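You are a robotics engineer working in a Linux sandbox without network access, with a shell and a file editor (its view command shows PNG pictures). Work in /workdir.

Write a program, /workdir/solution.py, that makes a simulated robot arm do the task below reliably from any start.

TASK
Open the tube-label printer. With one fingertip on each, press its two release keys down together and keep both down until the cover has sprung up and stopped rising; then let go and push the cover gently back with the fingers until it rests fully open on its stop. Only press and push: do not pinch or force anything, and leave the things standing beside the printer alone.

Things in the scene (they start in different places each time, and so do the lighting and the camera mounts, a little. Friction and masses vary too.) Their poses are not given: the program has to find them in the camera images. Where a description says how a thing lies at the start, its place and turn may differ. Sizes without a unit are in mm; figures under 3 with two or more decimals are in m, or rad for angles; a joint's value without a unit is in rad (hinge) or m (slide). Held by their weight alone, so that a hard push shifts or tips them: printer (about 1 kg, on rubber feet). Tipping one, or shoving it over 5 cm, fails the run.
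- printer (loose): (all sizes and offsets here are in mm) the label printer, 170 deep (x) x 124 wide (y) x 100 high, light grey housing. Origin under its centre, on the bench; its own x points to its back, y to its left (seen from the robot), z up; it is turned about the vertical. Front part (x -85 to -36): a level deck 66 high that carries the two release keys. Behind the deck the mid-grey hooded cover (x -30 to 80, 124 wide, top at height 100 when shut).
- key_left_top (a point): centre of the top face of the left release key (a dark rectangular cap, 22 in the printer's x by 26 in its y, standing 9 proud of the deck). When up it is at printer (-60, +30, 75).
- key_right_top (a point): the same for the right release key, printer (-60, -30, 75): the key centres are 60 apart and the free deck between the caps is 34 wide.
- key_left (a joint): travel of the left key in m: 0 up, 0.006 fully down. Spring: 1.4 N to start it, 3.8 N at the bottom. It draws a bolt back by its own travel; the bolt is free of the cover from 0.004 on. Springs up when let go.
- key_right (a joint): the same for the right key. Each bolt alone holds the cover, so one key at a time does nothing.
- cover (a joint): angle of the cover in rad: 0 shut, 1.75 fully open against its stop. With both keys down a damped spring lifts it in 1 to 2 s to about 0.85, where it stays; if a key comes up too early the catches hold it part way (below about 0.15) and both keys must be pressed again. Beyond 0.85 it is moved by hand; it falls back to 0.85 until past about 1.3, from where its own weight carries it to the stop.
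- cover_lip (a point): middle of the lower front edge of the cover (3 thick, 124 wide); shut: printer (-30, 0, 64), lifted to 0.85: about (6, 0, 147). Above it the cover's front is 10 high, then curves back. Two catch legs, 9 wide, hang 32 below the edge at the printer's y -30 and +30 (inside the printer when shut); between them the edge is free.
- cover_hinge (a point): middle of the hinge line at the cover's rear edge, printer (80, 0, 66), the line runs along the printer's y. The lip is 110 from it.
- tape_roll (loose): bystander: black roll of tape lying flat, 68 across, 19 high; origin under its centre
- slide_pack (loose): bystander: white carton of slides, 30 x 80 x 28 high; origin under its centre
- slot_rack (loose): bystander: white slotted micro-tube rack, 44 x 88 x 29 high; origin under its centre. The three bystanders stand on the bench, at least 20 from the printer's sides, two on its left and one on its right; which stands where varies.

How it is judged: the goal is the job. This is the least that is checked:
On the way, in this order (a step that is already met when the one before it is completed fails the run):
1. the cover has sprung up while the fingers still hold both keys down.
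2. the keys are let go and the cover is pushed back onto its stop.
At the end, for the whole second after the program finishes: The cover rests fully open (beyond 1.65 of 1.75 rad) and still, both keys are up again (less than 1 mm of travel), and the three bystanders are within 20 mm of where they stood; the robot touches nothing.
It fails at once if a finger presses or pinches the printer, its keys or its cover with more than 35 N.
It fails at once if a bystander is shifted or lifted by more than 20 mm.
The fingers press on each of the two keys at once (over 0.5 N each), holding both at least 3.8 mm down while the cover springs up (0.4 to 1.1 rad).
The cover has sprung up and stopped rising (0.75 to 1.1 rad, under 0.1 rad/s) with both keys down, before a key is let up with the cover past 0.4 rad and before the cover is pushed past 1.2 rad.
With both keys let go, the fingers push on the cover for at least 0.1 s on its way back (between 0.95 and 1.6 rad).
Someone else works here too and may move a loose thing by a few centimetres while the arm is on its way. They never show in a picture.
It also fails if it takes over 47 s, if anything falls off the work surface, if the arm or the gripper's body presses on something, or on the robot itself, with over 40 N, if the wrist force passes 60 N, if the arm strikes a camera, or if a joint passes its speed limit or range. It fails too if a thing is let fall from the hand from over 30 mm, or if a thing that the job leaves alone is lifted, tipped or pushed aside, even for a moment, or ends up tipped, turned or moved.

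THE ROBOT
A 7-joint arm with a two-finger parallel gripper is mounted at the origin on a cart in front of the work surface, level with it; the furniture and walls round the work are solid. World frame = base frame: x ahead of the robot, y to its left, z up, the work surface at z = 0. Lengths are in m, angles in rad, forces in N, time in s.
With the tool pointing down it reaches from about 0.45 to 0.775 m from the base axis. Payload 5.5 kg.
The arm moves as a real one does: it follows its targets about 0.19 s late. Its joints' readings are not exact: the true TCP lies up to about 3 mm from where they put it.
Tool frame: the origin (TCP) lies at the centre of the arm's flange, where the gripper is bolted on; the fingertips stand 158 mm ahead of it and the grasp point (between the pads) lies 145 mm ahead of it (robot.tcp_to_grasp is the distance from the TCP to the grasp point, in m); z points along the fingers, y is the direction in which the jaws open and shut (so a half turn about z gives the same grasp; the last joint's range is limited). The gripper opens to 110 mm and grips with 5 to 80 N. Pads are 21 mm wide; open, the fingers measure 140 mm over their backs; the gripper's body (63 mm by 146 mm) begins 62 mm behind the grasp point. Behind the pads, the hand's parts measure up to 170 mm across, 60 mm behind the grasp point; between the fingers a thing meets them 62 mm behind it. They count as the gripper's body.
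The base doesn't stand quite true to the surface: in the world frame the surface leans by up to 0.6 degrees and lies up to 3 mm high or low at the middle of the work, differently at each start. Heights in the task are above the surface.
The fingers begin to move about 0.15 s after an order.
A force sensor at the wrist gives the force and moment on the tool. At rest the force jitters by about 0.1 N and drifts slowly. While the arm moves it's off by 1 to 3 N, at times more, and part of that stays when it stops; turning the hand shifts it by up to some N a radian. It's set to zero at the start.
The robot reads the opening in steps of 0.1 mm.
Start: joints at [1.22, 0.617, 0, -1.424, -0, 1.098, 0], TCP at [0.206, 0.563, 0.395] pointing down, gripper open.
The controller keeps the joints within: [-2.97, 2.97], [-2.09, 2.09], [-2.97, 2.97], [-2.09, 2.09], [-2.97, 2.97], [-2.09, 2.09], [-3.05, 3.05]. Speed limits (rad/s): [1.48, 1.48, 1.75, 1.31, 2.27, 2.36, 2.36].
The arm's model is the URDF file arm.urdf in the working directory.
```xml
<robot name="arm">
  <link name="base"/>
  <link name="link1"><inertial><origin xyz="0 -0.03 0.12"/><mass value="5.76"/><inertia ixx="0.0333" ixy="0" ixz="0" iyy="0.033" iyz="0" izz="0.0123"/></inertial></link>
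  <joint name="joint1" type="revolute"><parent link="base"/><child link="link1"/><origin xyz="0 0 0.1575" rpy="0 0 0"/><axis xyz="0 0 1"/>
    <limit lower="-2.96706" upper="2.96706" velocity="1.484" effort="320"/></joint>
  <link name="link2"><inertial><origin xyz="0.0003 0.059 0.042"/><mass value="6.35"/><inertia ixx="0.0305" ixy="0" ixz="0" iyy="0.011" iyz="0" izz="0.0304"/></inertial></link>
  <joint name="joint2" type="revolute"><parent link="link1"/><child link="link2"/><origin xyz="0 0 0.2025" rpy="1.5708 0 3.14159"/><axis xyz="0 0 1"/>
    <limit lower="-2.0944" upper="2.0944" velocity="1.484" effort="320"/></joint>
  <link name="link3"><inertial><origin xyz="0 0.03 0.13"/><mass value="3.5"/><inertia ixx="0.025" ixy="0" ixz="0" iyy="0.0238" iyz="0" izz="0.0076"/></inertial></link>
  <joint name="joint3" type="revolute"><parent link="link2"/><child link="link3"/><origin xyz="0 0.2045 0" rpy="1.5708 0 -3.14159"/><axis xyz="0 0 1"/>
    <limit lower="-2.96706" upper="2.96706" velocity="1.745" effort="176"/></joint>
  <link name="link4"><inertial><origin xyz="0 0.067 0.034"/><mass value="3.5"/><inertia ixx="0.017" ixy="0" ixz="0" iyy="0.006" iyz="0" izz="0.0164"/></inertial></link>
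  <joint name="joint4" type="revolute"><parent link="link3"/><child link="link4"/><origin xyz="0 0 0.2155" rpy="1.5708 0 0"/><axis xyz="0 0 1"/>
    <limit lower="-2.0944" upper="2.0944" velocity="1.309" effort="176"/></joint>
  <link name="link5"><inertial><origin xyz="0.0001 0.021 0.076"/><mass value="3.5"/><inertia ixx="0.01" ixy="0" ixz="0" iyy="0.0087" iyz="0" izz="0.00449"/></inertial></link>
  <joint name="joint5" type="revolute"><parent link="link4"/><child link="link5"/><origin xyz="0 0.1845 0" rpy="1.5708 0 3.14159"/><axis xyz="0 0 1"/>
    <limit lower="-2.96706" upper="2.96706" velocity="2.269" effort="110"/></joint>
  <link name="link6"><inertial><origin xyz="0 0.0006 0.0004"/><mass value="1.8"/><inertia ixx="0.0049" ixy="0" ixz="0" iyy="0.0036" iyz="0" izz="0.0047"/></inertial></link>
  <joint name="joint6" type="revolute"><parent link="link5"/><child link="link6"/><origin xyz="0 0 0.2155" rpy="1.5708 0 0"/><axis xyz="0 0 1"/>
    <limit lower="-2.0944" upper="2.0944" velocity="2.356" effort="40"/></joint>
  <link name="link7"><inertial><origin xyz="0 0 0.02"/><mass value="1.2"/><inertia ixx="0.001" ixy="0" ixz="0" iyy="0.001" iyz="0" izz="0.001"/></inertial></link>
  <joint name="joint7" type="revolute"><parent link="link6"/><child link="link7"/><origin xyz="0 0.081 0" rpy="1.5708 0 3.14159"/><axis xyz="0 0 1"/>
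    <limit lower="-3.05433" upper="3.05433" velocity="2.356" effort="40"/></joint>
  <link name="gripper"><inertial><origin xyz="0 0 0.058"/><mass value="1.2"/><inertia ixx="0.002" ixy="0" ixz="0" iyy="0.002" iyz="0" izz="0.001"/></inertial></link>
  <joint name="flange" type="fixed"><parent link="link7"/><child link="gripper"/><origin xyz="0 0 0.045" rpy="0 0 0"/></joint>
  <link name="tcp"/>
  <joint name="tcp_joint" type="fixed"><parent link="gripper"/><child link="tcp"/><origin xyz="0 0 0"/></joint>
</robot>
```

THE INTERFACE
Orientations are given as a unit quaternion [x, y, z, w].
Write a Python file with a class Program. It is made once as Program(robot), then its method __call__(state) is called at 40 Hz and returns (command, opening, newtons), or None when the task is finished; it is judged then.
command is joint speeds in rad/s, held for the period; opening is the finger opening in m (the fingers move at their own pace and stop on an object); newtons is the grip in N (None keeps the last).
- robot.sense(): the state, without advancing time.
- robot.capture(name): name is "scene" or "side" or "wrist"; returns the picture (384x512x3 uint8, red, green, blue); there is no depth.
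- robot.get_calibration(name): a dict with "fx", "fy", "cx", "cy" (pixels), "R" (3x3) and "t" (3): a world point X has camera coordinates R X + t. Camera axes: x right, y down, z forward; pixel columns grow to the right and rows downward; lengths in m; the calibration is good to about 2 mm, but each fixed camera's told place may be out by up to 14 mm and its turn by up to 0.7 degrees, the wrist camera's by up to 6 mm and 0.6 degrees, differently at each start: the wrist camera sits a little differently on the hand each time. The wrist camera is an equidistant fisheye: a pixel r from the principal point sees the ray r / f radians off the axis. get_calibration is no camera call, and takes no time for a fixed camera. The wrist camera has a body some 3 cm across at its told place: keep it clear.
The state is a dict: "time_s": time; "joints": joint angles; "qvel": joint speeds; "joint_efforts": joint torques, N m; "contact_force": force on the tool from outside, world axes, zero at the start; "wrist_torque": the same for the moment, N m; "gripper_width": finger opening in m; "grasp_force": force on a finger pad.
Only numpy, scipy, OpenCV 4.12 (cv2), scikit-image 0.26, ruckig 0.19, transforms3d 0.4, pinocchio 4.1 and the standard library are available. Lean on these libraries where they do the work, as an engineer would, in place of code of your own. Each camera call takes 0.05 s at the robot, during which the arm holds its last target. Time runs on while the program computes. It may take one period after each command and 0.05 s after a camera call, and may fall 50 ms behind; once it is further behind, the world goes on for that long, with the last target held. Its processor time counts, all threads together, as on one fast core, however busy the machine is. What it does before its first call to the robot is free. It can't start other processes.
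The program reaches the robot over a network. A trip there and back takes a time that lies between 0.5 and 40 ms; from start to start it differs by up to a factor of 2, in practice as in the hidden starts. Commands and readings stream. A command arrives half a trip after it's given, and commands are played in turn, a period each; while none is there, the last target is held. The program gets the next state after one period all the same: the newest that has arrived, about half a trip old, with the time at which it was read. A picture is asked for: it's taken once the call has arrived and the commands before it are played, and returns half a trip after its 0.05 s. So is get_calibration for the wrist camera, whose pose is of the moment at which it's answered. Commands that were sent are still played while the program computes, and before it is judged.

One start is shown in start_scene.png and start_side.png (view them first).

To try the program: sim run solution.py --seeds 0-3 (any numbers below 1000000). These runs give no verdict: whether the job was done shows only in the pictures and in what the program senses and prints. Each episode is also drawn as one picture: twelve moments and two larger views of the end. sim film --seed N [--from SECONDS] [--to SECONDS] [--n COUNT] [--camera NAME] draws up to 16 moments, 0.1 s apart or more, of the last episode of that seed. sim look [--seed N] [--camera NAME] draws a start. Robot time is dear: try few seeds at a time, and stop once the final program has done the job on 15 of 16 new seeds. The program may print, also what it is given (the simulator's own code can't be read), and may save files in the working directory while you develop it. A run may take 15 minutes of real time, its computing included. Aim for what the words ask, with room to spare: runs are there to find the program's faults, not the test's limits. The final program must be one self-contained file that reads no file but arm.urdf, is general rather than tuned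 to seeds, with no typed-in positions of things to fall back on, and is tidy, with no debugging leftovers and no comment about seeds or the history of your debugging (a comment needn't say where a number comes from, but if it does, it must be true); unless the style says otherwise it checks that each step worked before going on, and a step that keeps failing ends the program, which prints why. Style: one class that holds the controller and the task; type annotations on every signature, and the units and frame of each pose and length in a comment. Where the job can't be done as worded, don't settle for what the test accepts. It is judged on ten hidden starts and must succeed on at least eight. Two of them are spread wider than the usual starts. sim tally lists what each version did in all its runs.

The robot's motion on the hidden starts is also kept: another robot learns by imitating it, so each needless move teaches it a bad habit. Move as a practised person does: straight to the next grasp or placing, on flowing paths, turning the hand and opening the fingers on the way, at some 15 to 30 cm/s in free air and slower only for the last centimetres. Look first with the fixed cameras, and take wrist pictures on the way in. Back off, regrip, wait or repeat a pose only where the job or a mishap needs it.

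View /workdir/start_scene.png

View /workdir/start_side.png

```bash
cd /workdir; ls -la; sim --help; sim run --help; sim look --help; sim film --help; nproc; python -V
```

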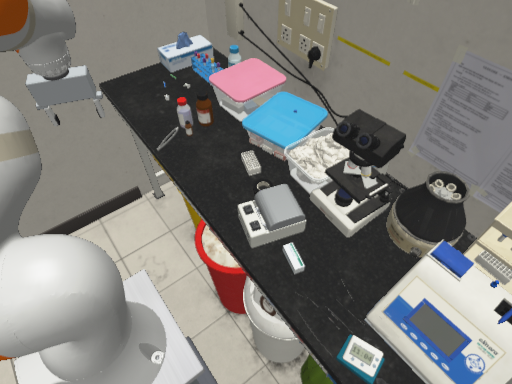

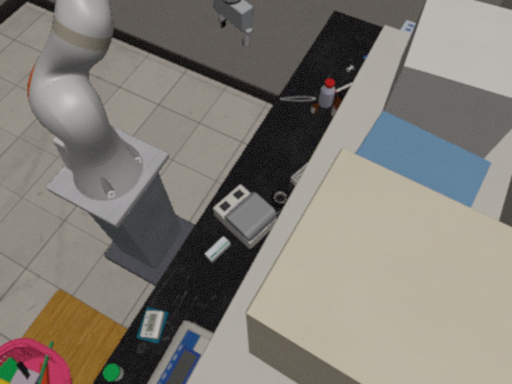

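```text
total 588
drwxr-xr-x  3 agent agent   4096 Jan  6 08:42 .
drwxr-xr-x 23 root  root    4096 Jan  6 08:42 ..
-rw-r--r--  1 agent agent   3282 Jan  1  1970 arm.urdf
drwxr-xr-x  2 agent agent   4096 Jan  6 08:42 pics
-rw-r--r--  1 agent agent 268921 Jan  1  1970 start_scene.png
-rw-r--r--  1 agent agent 313562 Jan  1  1970 start_side.png
usage: sim [-h] {run,look,film,tally} ...

positional arguments:
  {run,look,film,tally}

options:
  -h, --help            show this help message and exit
usage: sim run [-h] [--seeds SEEDS] [--film] program

positional arguments:
  program

options:
  -h, --help     show this help message and exit
  --seeds SEEDS
  --film
usage: sim look [-h] [--seed SEED] [--camera CAMERA]

options:
  -h, --help       show this help message and exit
  --seed SEED
  --camera CAMERA
usage: sim film [-h] [--seed SEED] [--from START] [--to STOP] [--n N]
                [--camera CAMERA]

options:
  -h, --help       show this help message and exit
  --seed SEED
  --from START
  --to STOP
  --n N
  --camera CAMERA
4
Python 3.13.15
```

```bash
cd /workdir; for s in 0 1 2 3 4 5; do sim look --seed $s; done; sim look --seed 0 --camera wrist; ls pics; sim tally
```

```text
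picture: /workdir/pics/look_1.png
picture: /workdir/pics/look_2.png
picture: /workdir/pics/look_3.png
picture: /workdir/pics/look_4.png
picture: /workdir/pics/look_5.png
picture: /workdir/pics/look_6.png
picture: /workdir/pics/look_7.png
look_1.png
look_2.png
look_3.png
look_4.png
look_5.png
look_6.png
look_7.png
no runs yet
```

```bash
cd /workdir; python -c "
import cv2,numpy as np
ims=[cv2.imread(f'pics/look_{i}.png') for i in range(1,8)]
print([i.shape for i in ims])
"
```

View /workdir/pics/look_1.png

View /workdir/pics/look_7.png

```text
[(384, 512, 3), (384, 512, 3), (384, 512, 3), (384, 512, 3), (384, 512, 3), (384, 512, 3), (384, 512, 3)]
```

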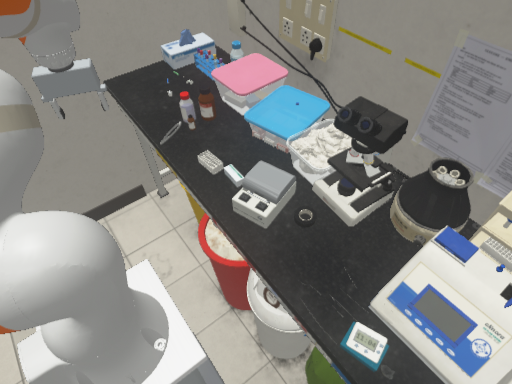

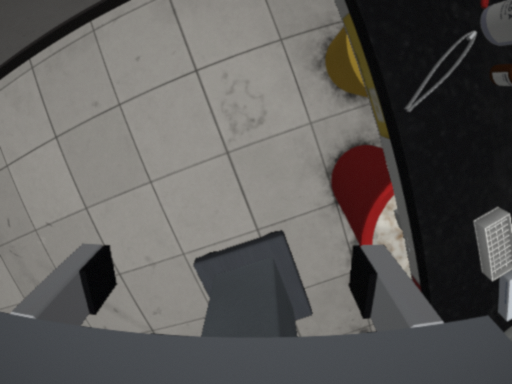

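```bash
cd /workdir; mkdir -p dev; python -c "
import cv2,numpy as np
ims=[cv2.resize(cv2.imread(f'pics/look_{i}.png')[110:300,170:400],None,fx=2.5,fy=2.5,interpolation=cv2.INTER_CUBIC) for i in range(1,7)]
cv2.imwrite('dev/m.png',np.vstack([np.hstack(ims[:3]),np.hstack(ims[3:])]))
"
cat > dev/probe.py <<'E'
import numpy as np, pickle, time
np.set_printoptions(precision=4,suppress=True)
class Program:
    def __init__(s,robot):
        s.r=robot; s.n=0
        print([a for a in dir(robot) if not a.startswith('_')], robot.tcp_to_grasp)
    def __call__(s,st):
        d={'st':st}
        print(st)
        for c in ('scene','side','wrist'):
            d[c]=(s.r.capture(c),s.r.get_calibration(c)); k=d[c][1]
            print(c,k, -np.array(k['R']).T@np.array(k['t']), s.r.sense()['time_s'])
        pickle.dump(d,open('dev/probe0.pkl','wb'))
        return None
E
sim run dev/probe.py --seeds 0
```

View /workdir/dev/m.png

```text
seed 0: ran (1.45 s)
  peaks (forces smoothed over 0.04 s; joint_speed as a share of its limit): {'wrist_N': 0.03, 'joint_speed': 0.0}
  printed:
    ['MotionError', 'capture', 'get_calibration', 'sense', 'tcp_to_grasp'] 0.145
    {'time_s': 0.0, 'joints': array([ 1.22  ,  0.6173,  0.    , -1.4244, -0.    ,  1.0982,  0.    ]), 'qvel': array([-0.0012, -0.0005, -0.0008,  0.0003,  0.0004,  0.0029,  0.0001]), 'joint_efforts': array([ -0.1494, -60.5604,  -0.5716,  24.6242,  -0.6404,   0.0176,
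             0.0129]), 'contact_force': array([0., 0., 0.]), 'wrist_torque': array([-0.0019, -0.0012, -0.0029]), 'grasp_force': 0.0, 'gripper_width': 0.11045200000000001}
    scene {'fx': 332.9110560219883, 'fy': 332.9110560219883, 'cx': 259.6621365409363, 'cy': 189.78050982516987, 'R': array([[ 0.7907, -0.6113, -0.0323],
           [-0.4779, -0.5834, -0.6567],
           [ 0.3826,  0.5347, -0.7534]]), 't': array([-0.3335,  0.362 ,  0.8018])} [ 0.1299 -0.4214  0.8311] 0.05
    side {'fx': 413.37836293148763, 'fy': 413.37836293148763, 'cx': 253.75226337977395, 'cy': 191.39666814917666, 'R': array([[ 0.9093,  0.416 , -0.0128],
           [ 0.3631, -0.8079, -0.4641],
           [-0.2034,  0.4174, -0.8857]]), 't': array([-0.5135, -0.056 ,  1.43  ])} [ 0.7782 -0.4285  1.2339] 0.1
    wrist {'fx': 345.4602668576797, 'fy': 345.4602668576797, 'cx': 261.8774026498632, 'cy': 193.47929148208826, 'R': array([[ 0.939 , -0.344 ,  0.0012],
           [-0.3314, -0.9036,  0.2716],
           [-0.0924, -0.2554, -0.9624]]), 't': array([-0.0154,  0.5422,  0.5424])} [0.2443 0.6231 0.3748] 0.15
1 run
```

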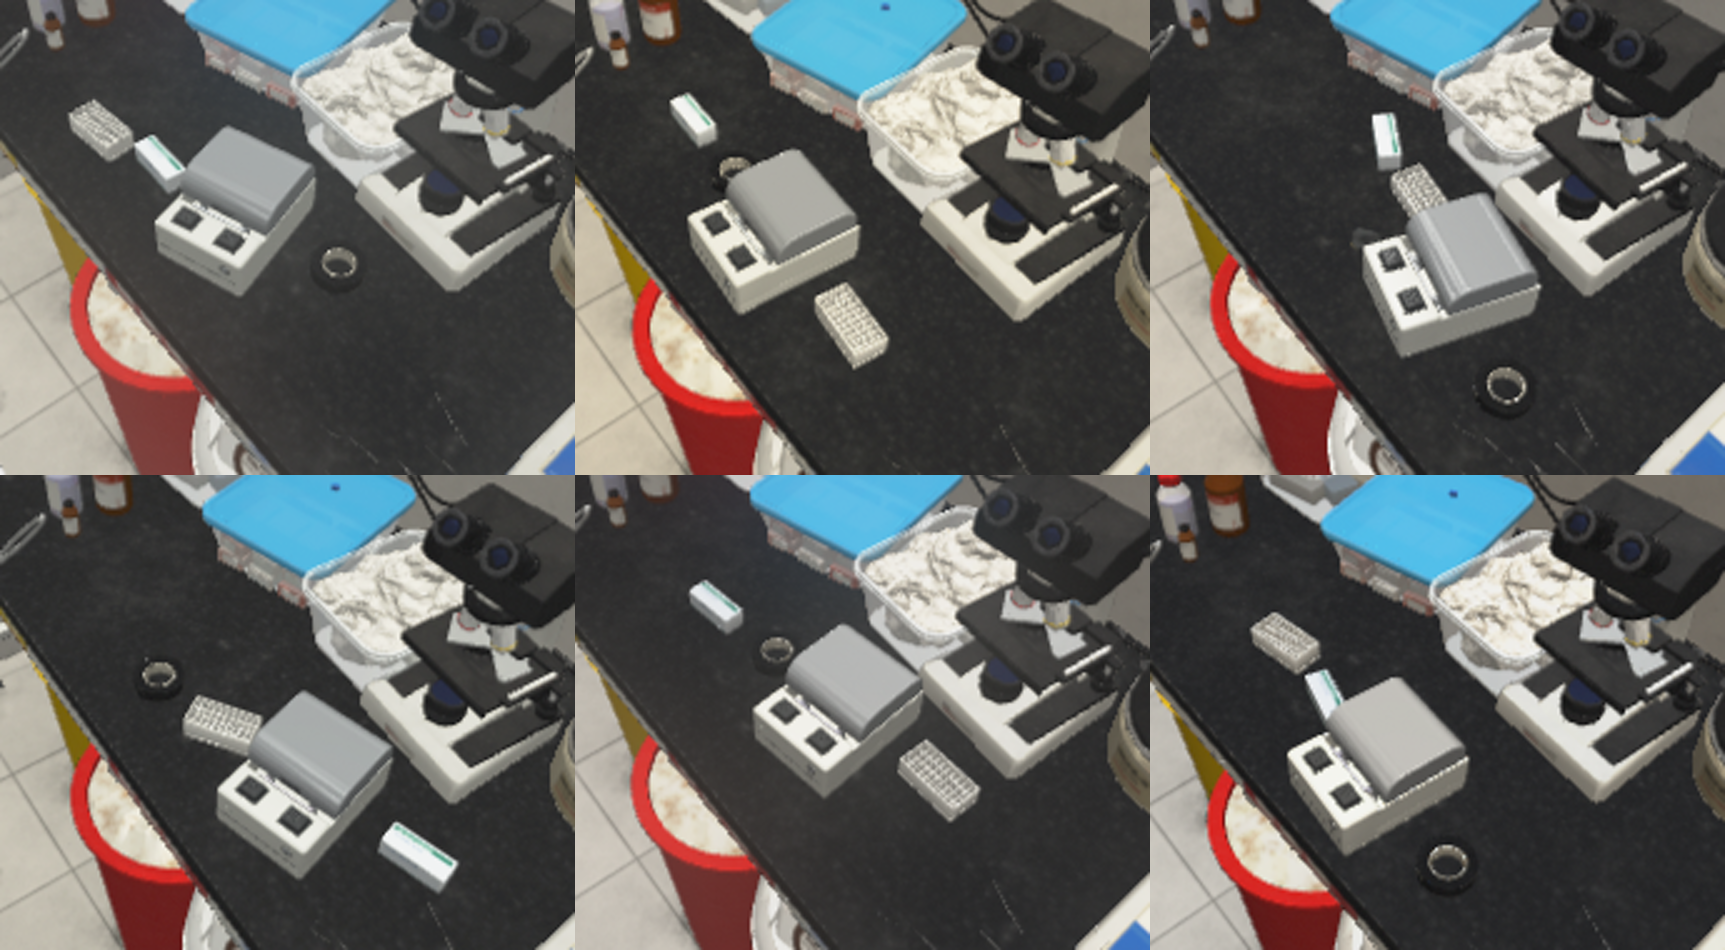

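```bash
cd /workdir; cat > dev/rect.py <<'E'
import pickle,cv2,numpy as np
d=pickle.load(open('dev/probe0.pkl','rb'))
out=[]
for c in ('scene','side'):
    im,k=d[c]
    xs=np.arange(0.3,1.0,0.001); ys=np.arange(0.5,-0.4,-0.001)
    X,Y=np.meshgrid(xs,ys); P=np.stack([X,Y,0*X+0.075],-1)@k['R'].T+k['t']
    u=(k['fx']*P[...,0]/P[...,2]+k['cx']).astype('f4'); v=(k['fy']*P[...,1]/P[...,2]+k['cy']).astype('f4')
    r=cv2.remap(im,u,v,cv2.INTER_CUBIC)[...,::-1].copy()
    for x in range(0,700,100): cv2.line(r,(x,0),(x,900),(0,255,0),1); cv2.putText(r,f'{0.3+x/1000:.1f}',(x,15),0,0.5,(0,255,255))
    for y in range(0,900,100): cv2.line(r,(0,y),(700,y),(0,255,0),1); cv2.putText(r,f'{0.5-y/1000:.1f}',(0,y),0,0.5,(0,255,255))
    out.append(r)
cv2.imwrite('dev/m.png',np.hstack(out))
cv2.imwrite('dev/w.png',cv2.resize(d['wrist'][0][...,::-1],None,fx=3,fy=3,interpolation=cv2.INTER_CUBIC))
cv2.imwrite('dev/s.png',np.hstack([cv2.resize(d[c][0][...,::-1],None,fx=2,fy=2,interpolation=cv2.INTER_CUBIC) for c in ('scene','side')]))
E
python dev/rect.py
```

View /workdir/dev/m.png

View /workdir/dev/w.png

View /workdir/dev/s.png

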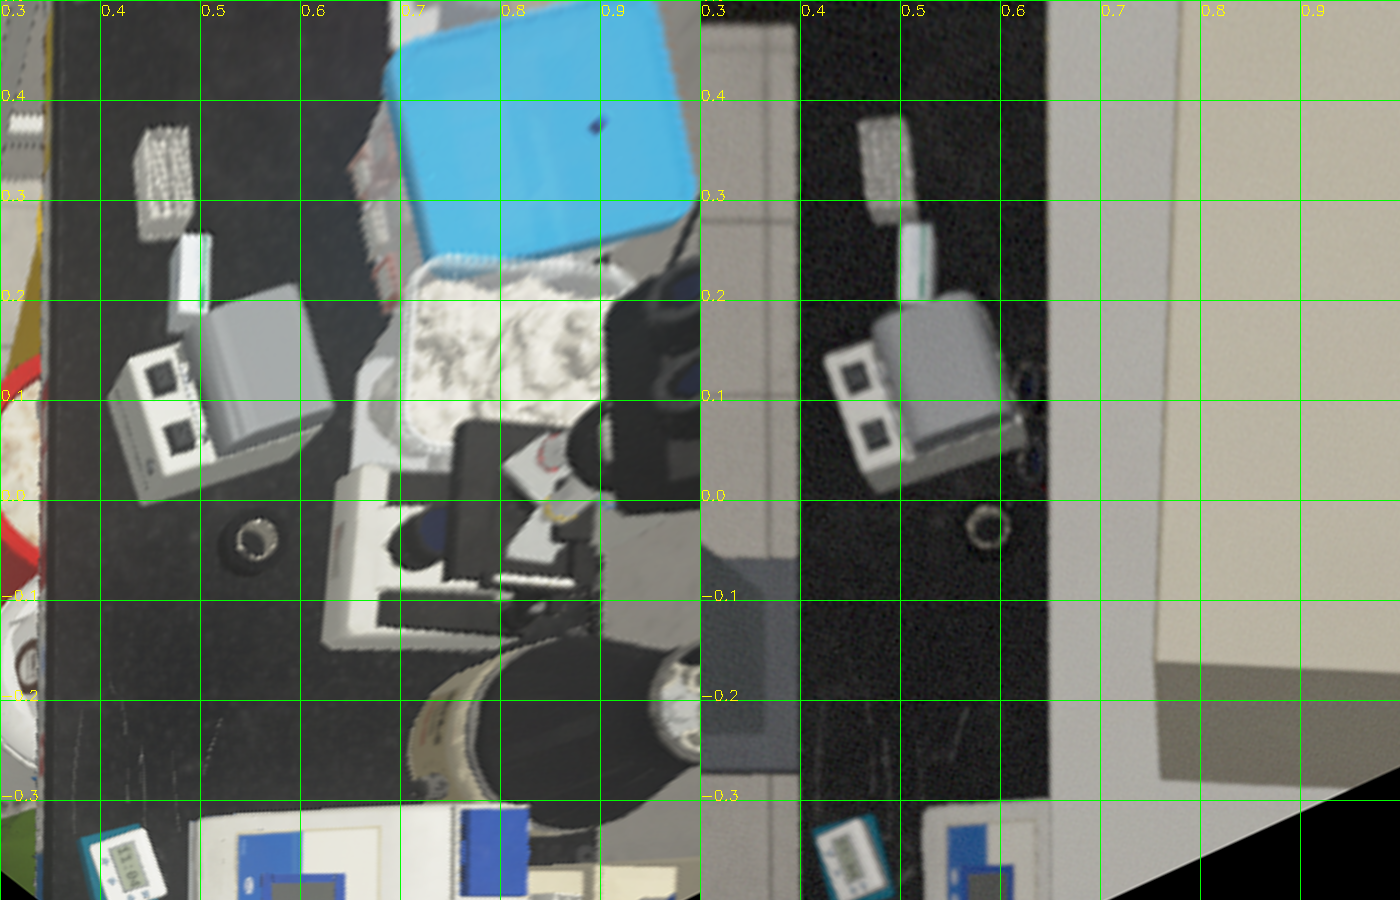

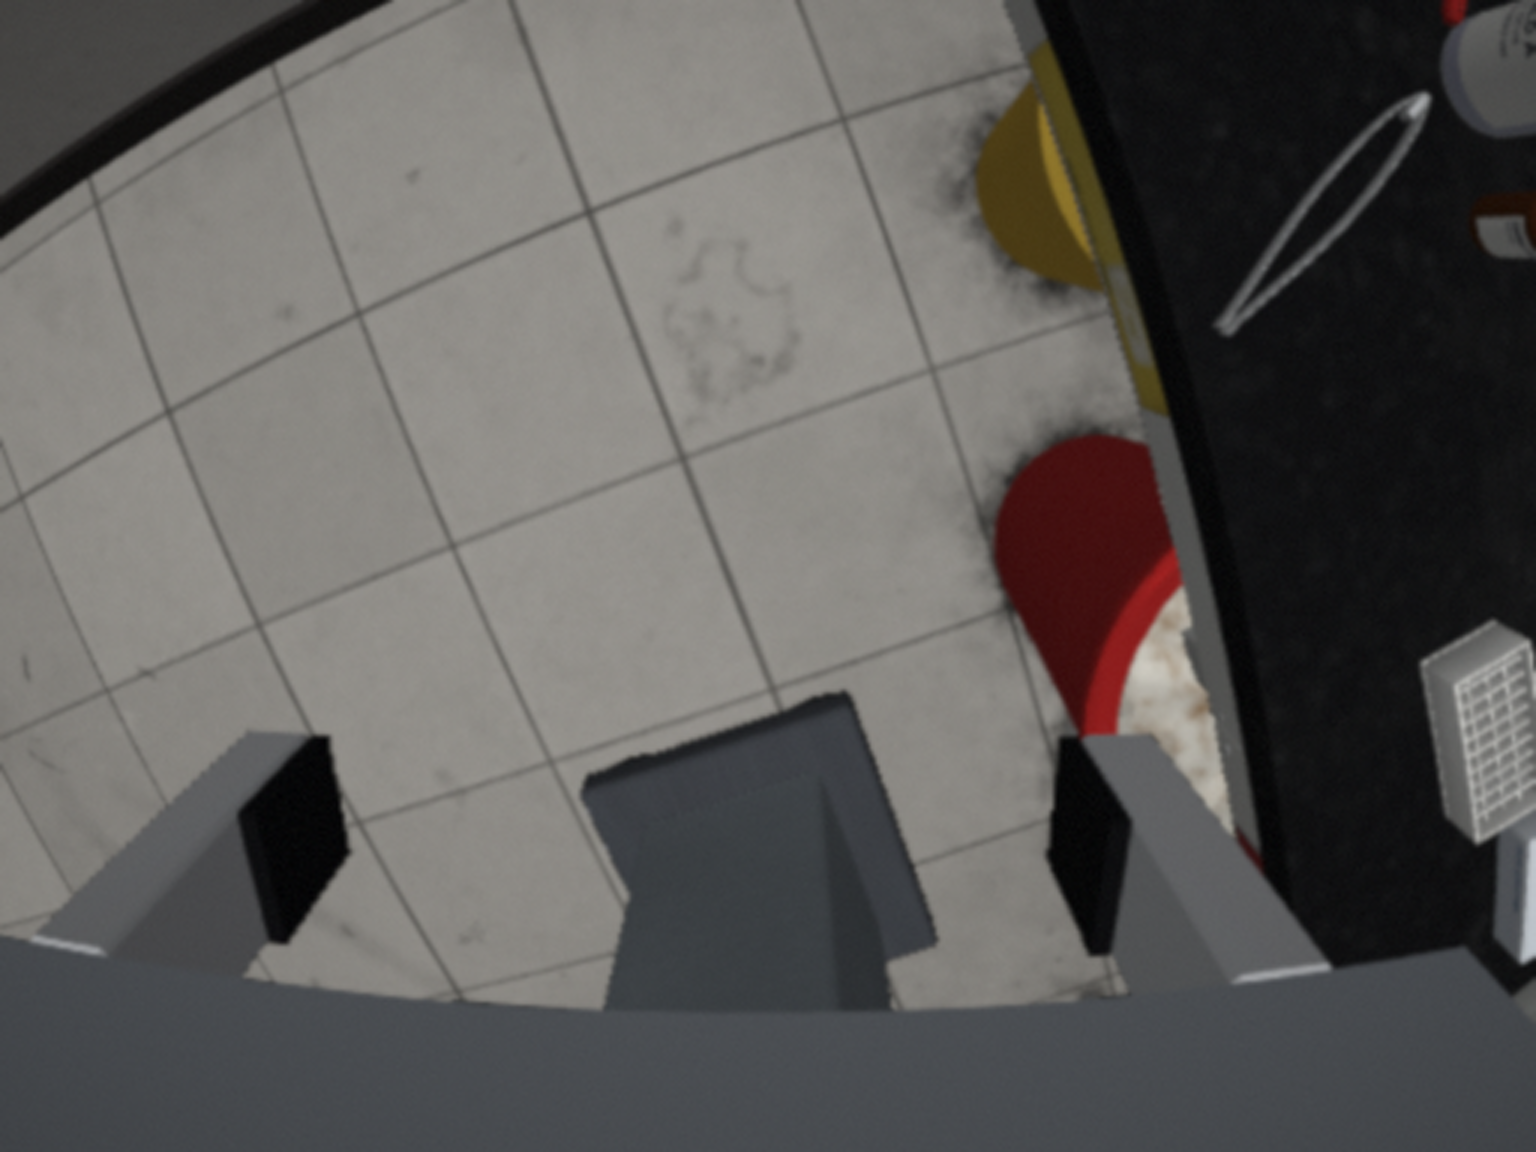

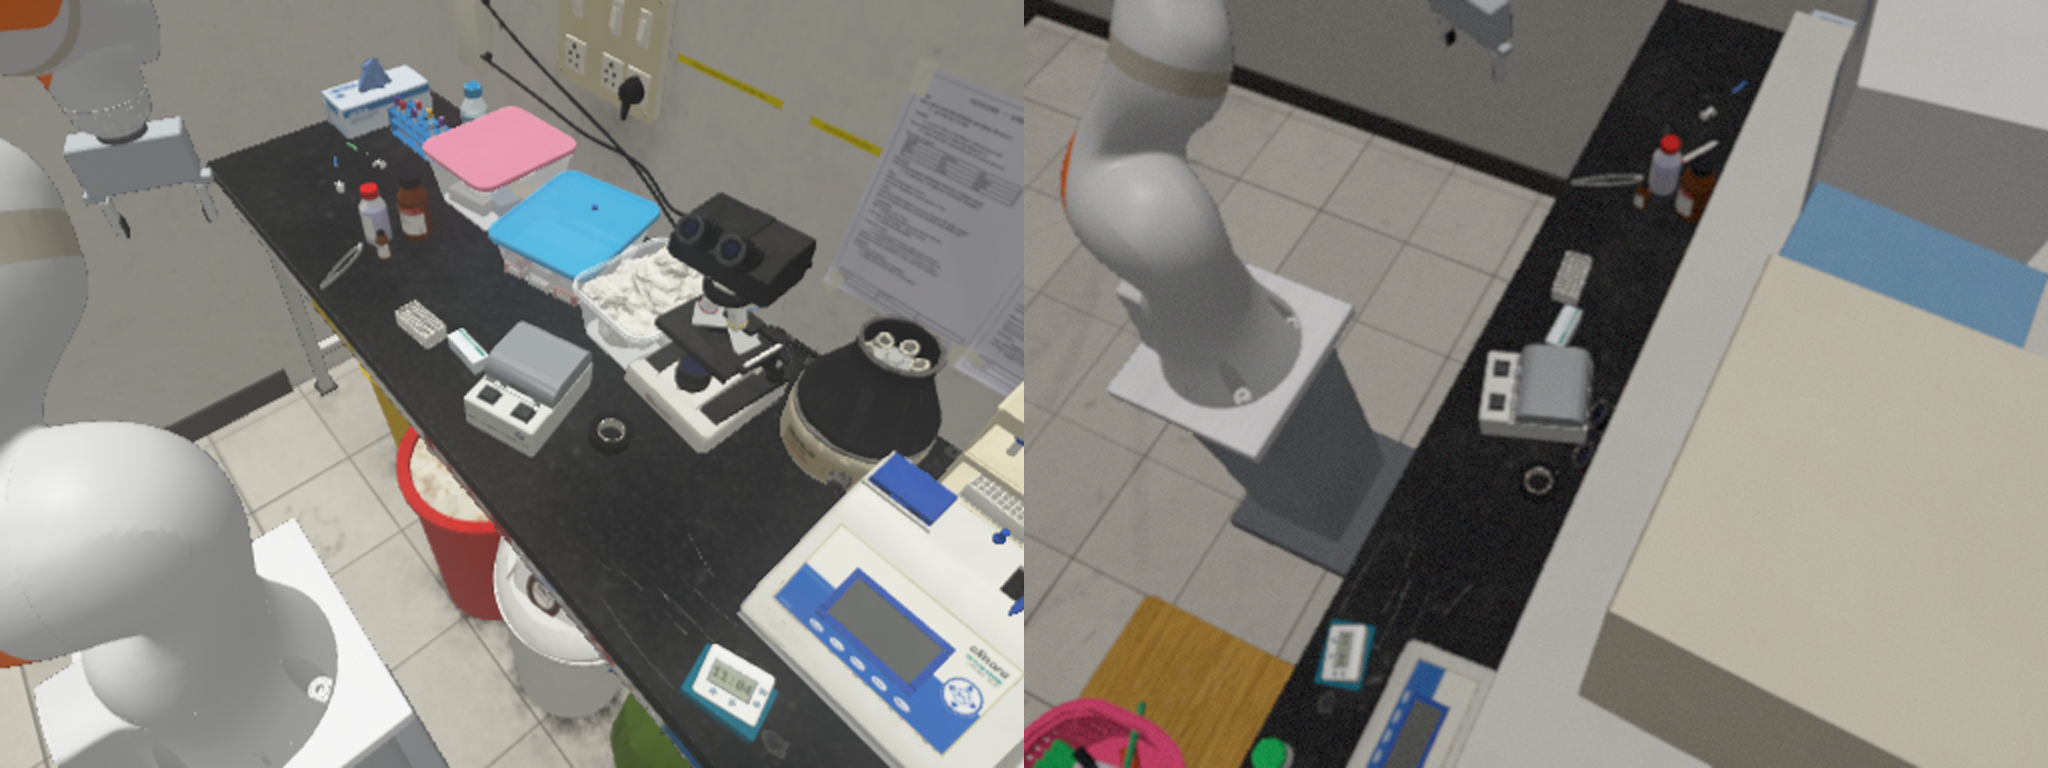

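```bash
cd /workdir; cat > dev/geo.py <<'E'
import pickle,cv2,numpy as np,pinocchio as pin
np.set_printoptions(precision=4,suppress=True)
d=pickle.load(open('dev/probe0.pkl','rb'))
def P(c):
    k=d[c][1]; return np.array([[k['fx'],0,k['cx']],[0,k['fy'],k['cy']],[0,0,1]])@np.c_[k['R'],k['t']]
for a,b in (((344,114),(286.5,205)),((365.5,124.5),(279,227.5)),((184.5,95),(323,72))):
    X=cv2.triangulatePoints(P('scene'),P('side'),np.array(a,float),np.array(b,float)); print((X[:3]/X[3]).T)
m=pin.buildModelFromUrdf('arm.urdf'); D=m.createData(); pin.framesForwardKinematics(m,D,d['st']['joints']); T=D.oMf[m.getFrameId('tcp')]
print(T)
im,k=d['wrist']; R=k['R']@T.rotation; t=k['R']@T.translation+k['t']; print(R,-R.T@t)
def pr(X):
    c=X@R.T+t; r=np.hypot(c[:,0],c[:,1]); th=np.arctan2(r,c[:,2]); return np.c_[k['cx']+k['fx']*th*c[:,0]/r,k['cy']+k['fy']*th*c[:,1]/r]
big=cv2.resize(im[...,::-1],None,fx=3,fy=3,interpolation=cv2.INTER_CUBIC)
for s in(-1,1):
    X=np.array([[x,s*y,z] for x in(-.0105,.0105) for y in(.0552,.0582,.0702) for z in(.132,.158)])
    for p in pr(X): cv2.circle(big,tuple(((p+.5)*3).astype(int)),3,(0,255,0),-1)
cv2.imwrite('dev/w.png',big[600:])
print(im[275,85:120].max(1), im[280,345:380].max(1))
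E
python dev/geo.py
```

View /workdir/dev/w.png

```text
[[ 0.6634 -0.0212  0.3601]]
[[ 0.6694 -0.0806  0.3612]]
[[0.5515 0.6187 0.1381]]
  R =
  -0.343671    -0.93909 0.000548481
  -0.939089    0.343671  0.00156911
-0.00166203 2.41848e-05   -0.999999
  p = 0.206108 0.563258 0.395018

[[ 0.0004 -1.     -0.0012]
 [ 0.962   0.0007 -0.2732]
 [ 0.2732 -0.001   0.962 ]] [-0.0693 -0.0152  0.0203]
[ 13  10  11   7   7   9  10   8   6   6   7   8   7   7   8   7   7   7
   7   7   7   6   7   8   7   8   5   9   9  41  91 113 120 120 110] [128 124 120 113  82  34   8   7   7  10   7   9   4   5   7   7   9   7
   7   6   7   7   7   9  13  15  16  16  16  14  25  53  75  83  85]
```

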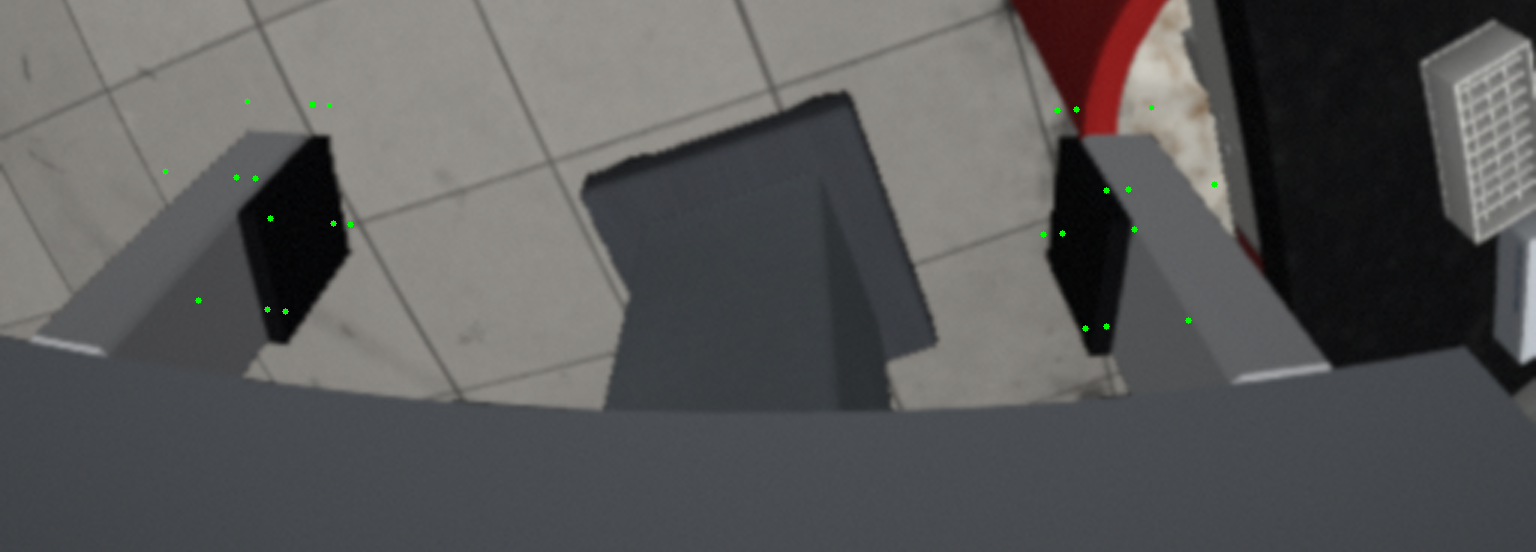

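```bash
cd /workdir; cat > dev/proto.py <<'E'
import numpy as np, cv2, pickle, time, pinocchio as pin
from scipy.optimize import least_squares
from scipy.spatial.transform import Rotation as Rot
np.set_printoptions(precision=4,suppress=True)
cv2.setNumThreads(1)
DT=0.025; TIP=0.158
class Program:
    def __init__(s,robot):
        s.r=robot; s.m=pin.buildModelFromUrdf('arm.urdf'); s.d=s.m.createData(); s.f=s.m.getFrameId('tcp')
        s.g=s.run(); s.log=[]; s.pics=[]; s.open=0.11; s.q=None; s.ph='start'; s.extra={}
    def __call__(s,st):
        s.st=st
        if s.q is None: s.q=np.array(st['joints'])
        try: v=next(s.g)
        except StopIteration:
            pickle.dump(dict(log=s.log,pics=s.pics,**s.extra),open('dev/proto_%d.pkl'%int(time.time()),'wb')); return None
        s.q=s.q+v*DT; s.log.append((st,s.q.copy(),s.ph)); return v,s.open,10.
    def fk(s,q):
        pin.framesForwardKinematics(s.m,s.d,q); return s.d.oMf[s.f].copy()
    def step(s,u):
        R=Rot.from_euler('ZY',[u[3],np.pi-u[4]]).as_matrix(); p=u[:3]-TIP*R[:,2]; q=s.q.copy()
        for _ in range(3):
            T=s.fk(q); J=pin.computeFrameJacobian(s.m,s.d,q,s.f,pin.LOCAL_WORLD_ALIGNED); J[:,2]=0
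            q+=np.linalg.pinv(J)@np.r_[p-T.translation,pin.log3(R@T.rotation.T)]
        s.u=u.copy(); return np.clip((q-s.q)/DT,-1.1,1.1)
    def proj(s,c,X):
        P=X@c['R'].T+c['t']; r=np.hypot(P[...,0],P[...,1])+1e-9
        k=np.arctan2(r,P[...,2])/r if c.get('fish') else 1/P[...,2]
        return np.stack([c['cx']+c['fx']*k*P[...,0],c['cy']+c['fy']*k*P[...,1]],-1).astype('f4')
    def match(s,im,c,ctr,half,yaws,res):
        g=cv2.cvtColor(im,cv2.COLOR_RGB2GRAY).astype('f4')
        nx,ny=int(.02/res),int(.056/res); X,Y=np.meshgrid(np.arange(-nx,nx+1)*res,np.arange(-ny,ny+1)*res)
        T=np.maximum(np.clip((abs(X)-.012)/res+.5,0,1),np.clip((abs(abs(Y)-.03)-.014)/res+.5,0,1)).astype('f4')
        n=int(half/res); X,Y=np.meshgrid(np.arange(-n-nx,n+nx+1)*res,np.arange(-n-ny,n+ny+1)*res); best=(-1,)
        for a in yaws:
            ca,sa=np.cos(a),np.sin(a); W=np.stack([ctr[0]+ca*X-sa*Y,ctr[1]+sa*X+ca*Y,0*X+.0715],-1)
            sc=cv2.matchTemplate(cv2.remap(g,s.proj(c,W),None,cv2.INTER_LINEAR),T,cv2.TM_CCOEFF_NORMED)
            _,m,_,(i,j)=cv2.minMaxLoc(sc)
            if m>best[0]: best=(m,np.r_[W[j+ny,i+nx,:2],a])
        return best
    def snap(s,name='wrist'):
        a=s.r.sense(); im=s.r.capture(name); b=s.r.sense(); s.pics.append((name,im,a,b,s.ph,len(s.log))); return im,b
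    def wcam(s,q):
        T=s.fk(q); R=s.he['R']@T.rotation.T; return dict(s.he,R=R,t=s.he['t']-R@T.translation)
    def follow(s,U,vlim,acc=0.6,v0=0,v1=0,hook=None):
        ds=np.linalg.norm(np.diff(U[:,:3],axis=0),axis=1); v=np.array(vlim*np.ones(len(U))); v[0]=v0; v[-1]=v1
        for i in range(len(ds)): v[i+1]=min(v[i+1],np.sqrt(v[i]**2+2*acc*ds[i]))
        for i in range(len(ds))[::-1]: v[i]=min(v[i],np.sqrt(v[i+1]**2+2*acc*ds[i]))
        t=np.r_[0,np.cumsum(2*ds/(v[1:]+v[:-1]))]
        for k,tt in enumerate(np.arange(DT,t[-1]+DT,DT)):
            if hook: hook(k)
            yield s.step(np.array([np.interp(tt,t,c) for c in U.T]))
    def hold(s,T):
        for _ in range(int(T/DT)): yield np.zeros(7)
    def run(s):
        res=[]
        for n in('scene','side'):
            im,_=s.snap(n); c=s.r.get_calibration(n); s.extra[n]=c; t0=time.process_time()
            res.append(s.match(im,c,(.55,0),.27,np.radians(np.arange(-50,51,5)),.004)); print(n,res[-1],time.process_time()-t0)
        g=(res[0][1]+res[1][1])/2
        im,b=s.snap(); c=s.r.get_calibration('wrist'); T=s.fk(b['joints'])
        s.he=dict(c,R=c['R']@T.rotation,t=c['R']@T.translation+c['t'],fish=True); s.extra['he']=dict(s.he)
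        n,lab,stt,cen=cv2.connectedComponentsWithStats((im.max(2)<35).astype('u1'))
        def pads(dt):
            o=[]
            for sg in(-1,1):
                X=np.array([[x,sg*(b['gripper_width']/2+y),z] for x in(-.0105,.0105) for y in(0,.003) for z in(.132,.158)])
                M=cv2.moments(cv2.convexHull(s.proj(dict(s.he,t=s.he['t']+dt),X))); o.append([M['m10']/M['m00'],M['m01']/M['m00']])
            return np.array(o)
        p0=pads(0); ok=(stt[:,4]>500)&(stt[:,4]<3000); obs=np.array([cen[ok][np.argmin(np.linalg.norm(cen[ok]-p,axis=1))] for p in p0])
        r=least_squares(lambda x:(pads(x*1e-3)-obs).ravel(),np.ones(3)*.5,diff_step=.1); print('he',r.x,r.fun); s.he['t']=s.he['t']+r.x*1e-3; s.extra['he2']=dict(s.he)
        T=s.fk(s.q); S=T.translation+TIP*T.rotation[:,2]; yaw0=np.arctan2(-T.rotation[0,1],T.rotation[1,1])
        t=np.linspace(0,1,200)[:,None]; A=np.array([np.hypot(*S[:2]),np.arctan2(S[1],S[0]),S[2],yaw0,0]); G=np.array([np.hypot(*g[:2]),np.arctan2(g[1],g[0]),.075,g[2],0]); ez=np.eye(5)[2]
        U=(1-t)**3*A+3*t*(1-t)**2*(G+.14*ez)+3*t*t*(1-t)*(G+.09*ez)+t**3*(G+.06*ez); U[:,0],U[:,1]=U[:,0]*np.cos(U[:,1]),U[:,0]*np.sin(U[:,1])
        s.open=.045; s.ph='approach'
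        yield from s.follow(U,.28,hook=lambda k:k>40 and k%10==0 and s.snap())
        yield from s.hold(.6); s.ph='hover'
        im,b=s.snap(); sc,g=s.match(im,s.wcam(b['joints']),g,.05,g[2]+np.radians(np.arange(-10,11,2)),.002); print('wrist',sc,g)
        sc,g=s.match(im,s.wcam(b['joints']),g,.005,g[2]+np.radians(np.arange(-2,2.1,.5)),.0005); print('wrist',sc,g); s.extra['g']=g
        s.snap('scene');s.snap('side')
        if sc<.6: return
        s.ph='down'; E=np.array([g[0],g[1],.087,g[2],0])
        yield from s.follow(s.u+(E-s.u)*t,.08,v1=.02,hook=lambda k:k%10==9 and s.snap())
        s.ph='press'; f0=None
        for k in range(200):
            f=s.st['contact_force'][2]
            if k<8: f0=f
            if f-f0>12 or s.u[2]<.058: break
            yield s.step(s.u-ez*DT*(.015 if f-f0<2 else .003))
        s.ph='held'; zb=s.u[2]
        for k in range(14):
            s.snap(); yield from s.hold(.15)
        s.snap('scene');s.snap('side')
        zoff=zb-.0685; print('zb',zb)
        def W(x,z,tilt): return np.array([g[0]+(x+.06)*np.cos(g[2]),g[1]+(x+.06)*np.sin(g[2]),z+zoff,g[2],tilt])
        s.ph='lift'
        yield from s.follow(s.u+(W(-.06,.095,0)-s.u)*t,.1); s.open=.002
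        yield from s.follow(s.u+(W(-.04,.125,0.02)-s.u)*t,.1); yield from s.hold(.6); s.snap()
        def at(th):
            tilt=.1+(th-.75)*.37; lx,lz=.08-.11*np.cos(th-.018),.066+.11*np.sin(th-.018)
            return W(lx-.0105*np.cos(tilt)+.018*np.sin(tilt),lz-.0105*np.sin(tilt)-.018*np.cos(tilt),tilt)
        s.ph='push'
        U=np.vstack([s.u+(at(.75)-s.u)*t[:-1],[at(a) for a in np.linspace(.75,1.5,100)]])
        yield from s.follow(U,.06,hook=lambda k:k%10==9 and s.snap())
        s.ph='after'
        for k in range(8):
            s.snap(); yield from s.hold(.15)
        yield from s.follow(s.u+(W(.01,.18,.25)-s.u)*t,.1); yield from s.hold(.5)
        s.snap();s.snap('scene');s.snap('side'); yield np.zeros(7)
E
sim run dev/proto.py --seeds 0; ls dev pics
```

```text
seed 0: ran (17.47 s)
  peaks (forces smoothed over 0.04 s; joint_speed as a share of its limit): {'wrist_N': 27.13, 'joint_speed': 0.33}
  printed:
    scene (0.921722412109375, array([0.4727, 0.0953, 0.3491])) 0.016484626000000002
    side (0.967313289642334, array([0.4639, 0.0963, 0.3491])) 0.015199075999999978
    he [ 0.3479  4.1081 -1.3298] [ 0.0515  0.9391  0.0878 -0.9842]
    wrist 0.9460870027542114 [0.4714 0.0926 0.3142]
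    wrist 0.926456868648529 [0.4716 0.0922 0.3229]
    zb 0.07184999999999969
seed 0 drawn, picture: /workdir/pics/film_2_0.png
1 run
dev:
geo.py
m.png
probe.py
probe0.pkl
proto.py
proto_1799225263.pkl
rect.py
s.png
w.png

pics:
film_2_0.png
look_1.png
look_2.png
look_3.png
look_4.png
look_5.png
look_6.png
look_7.png
```

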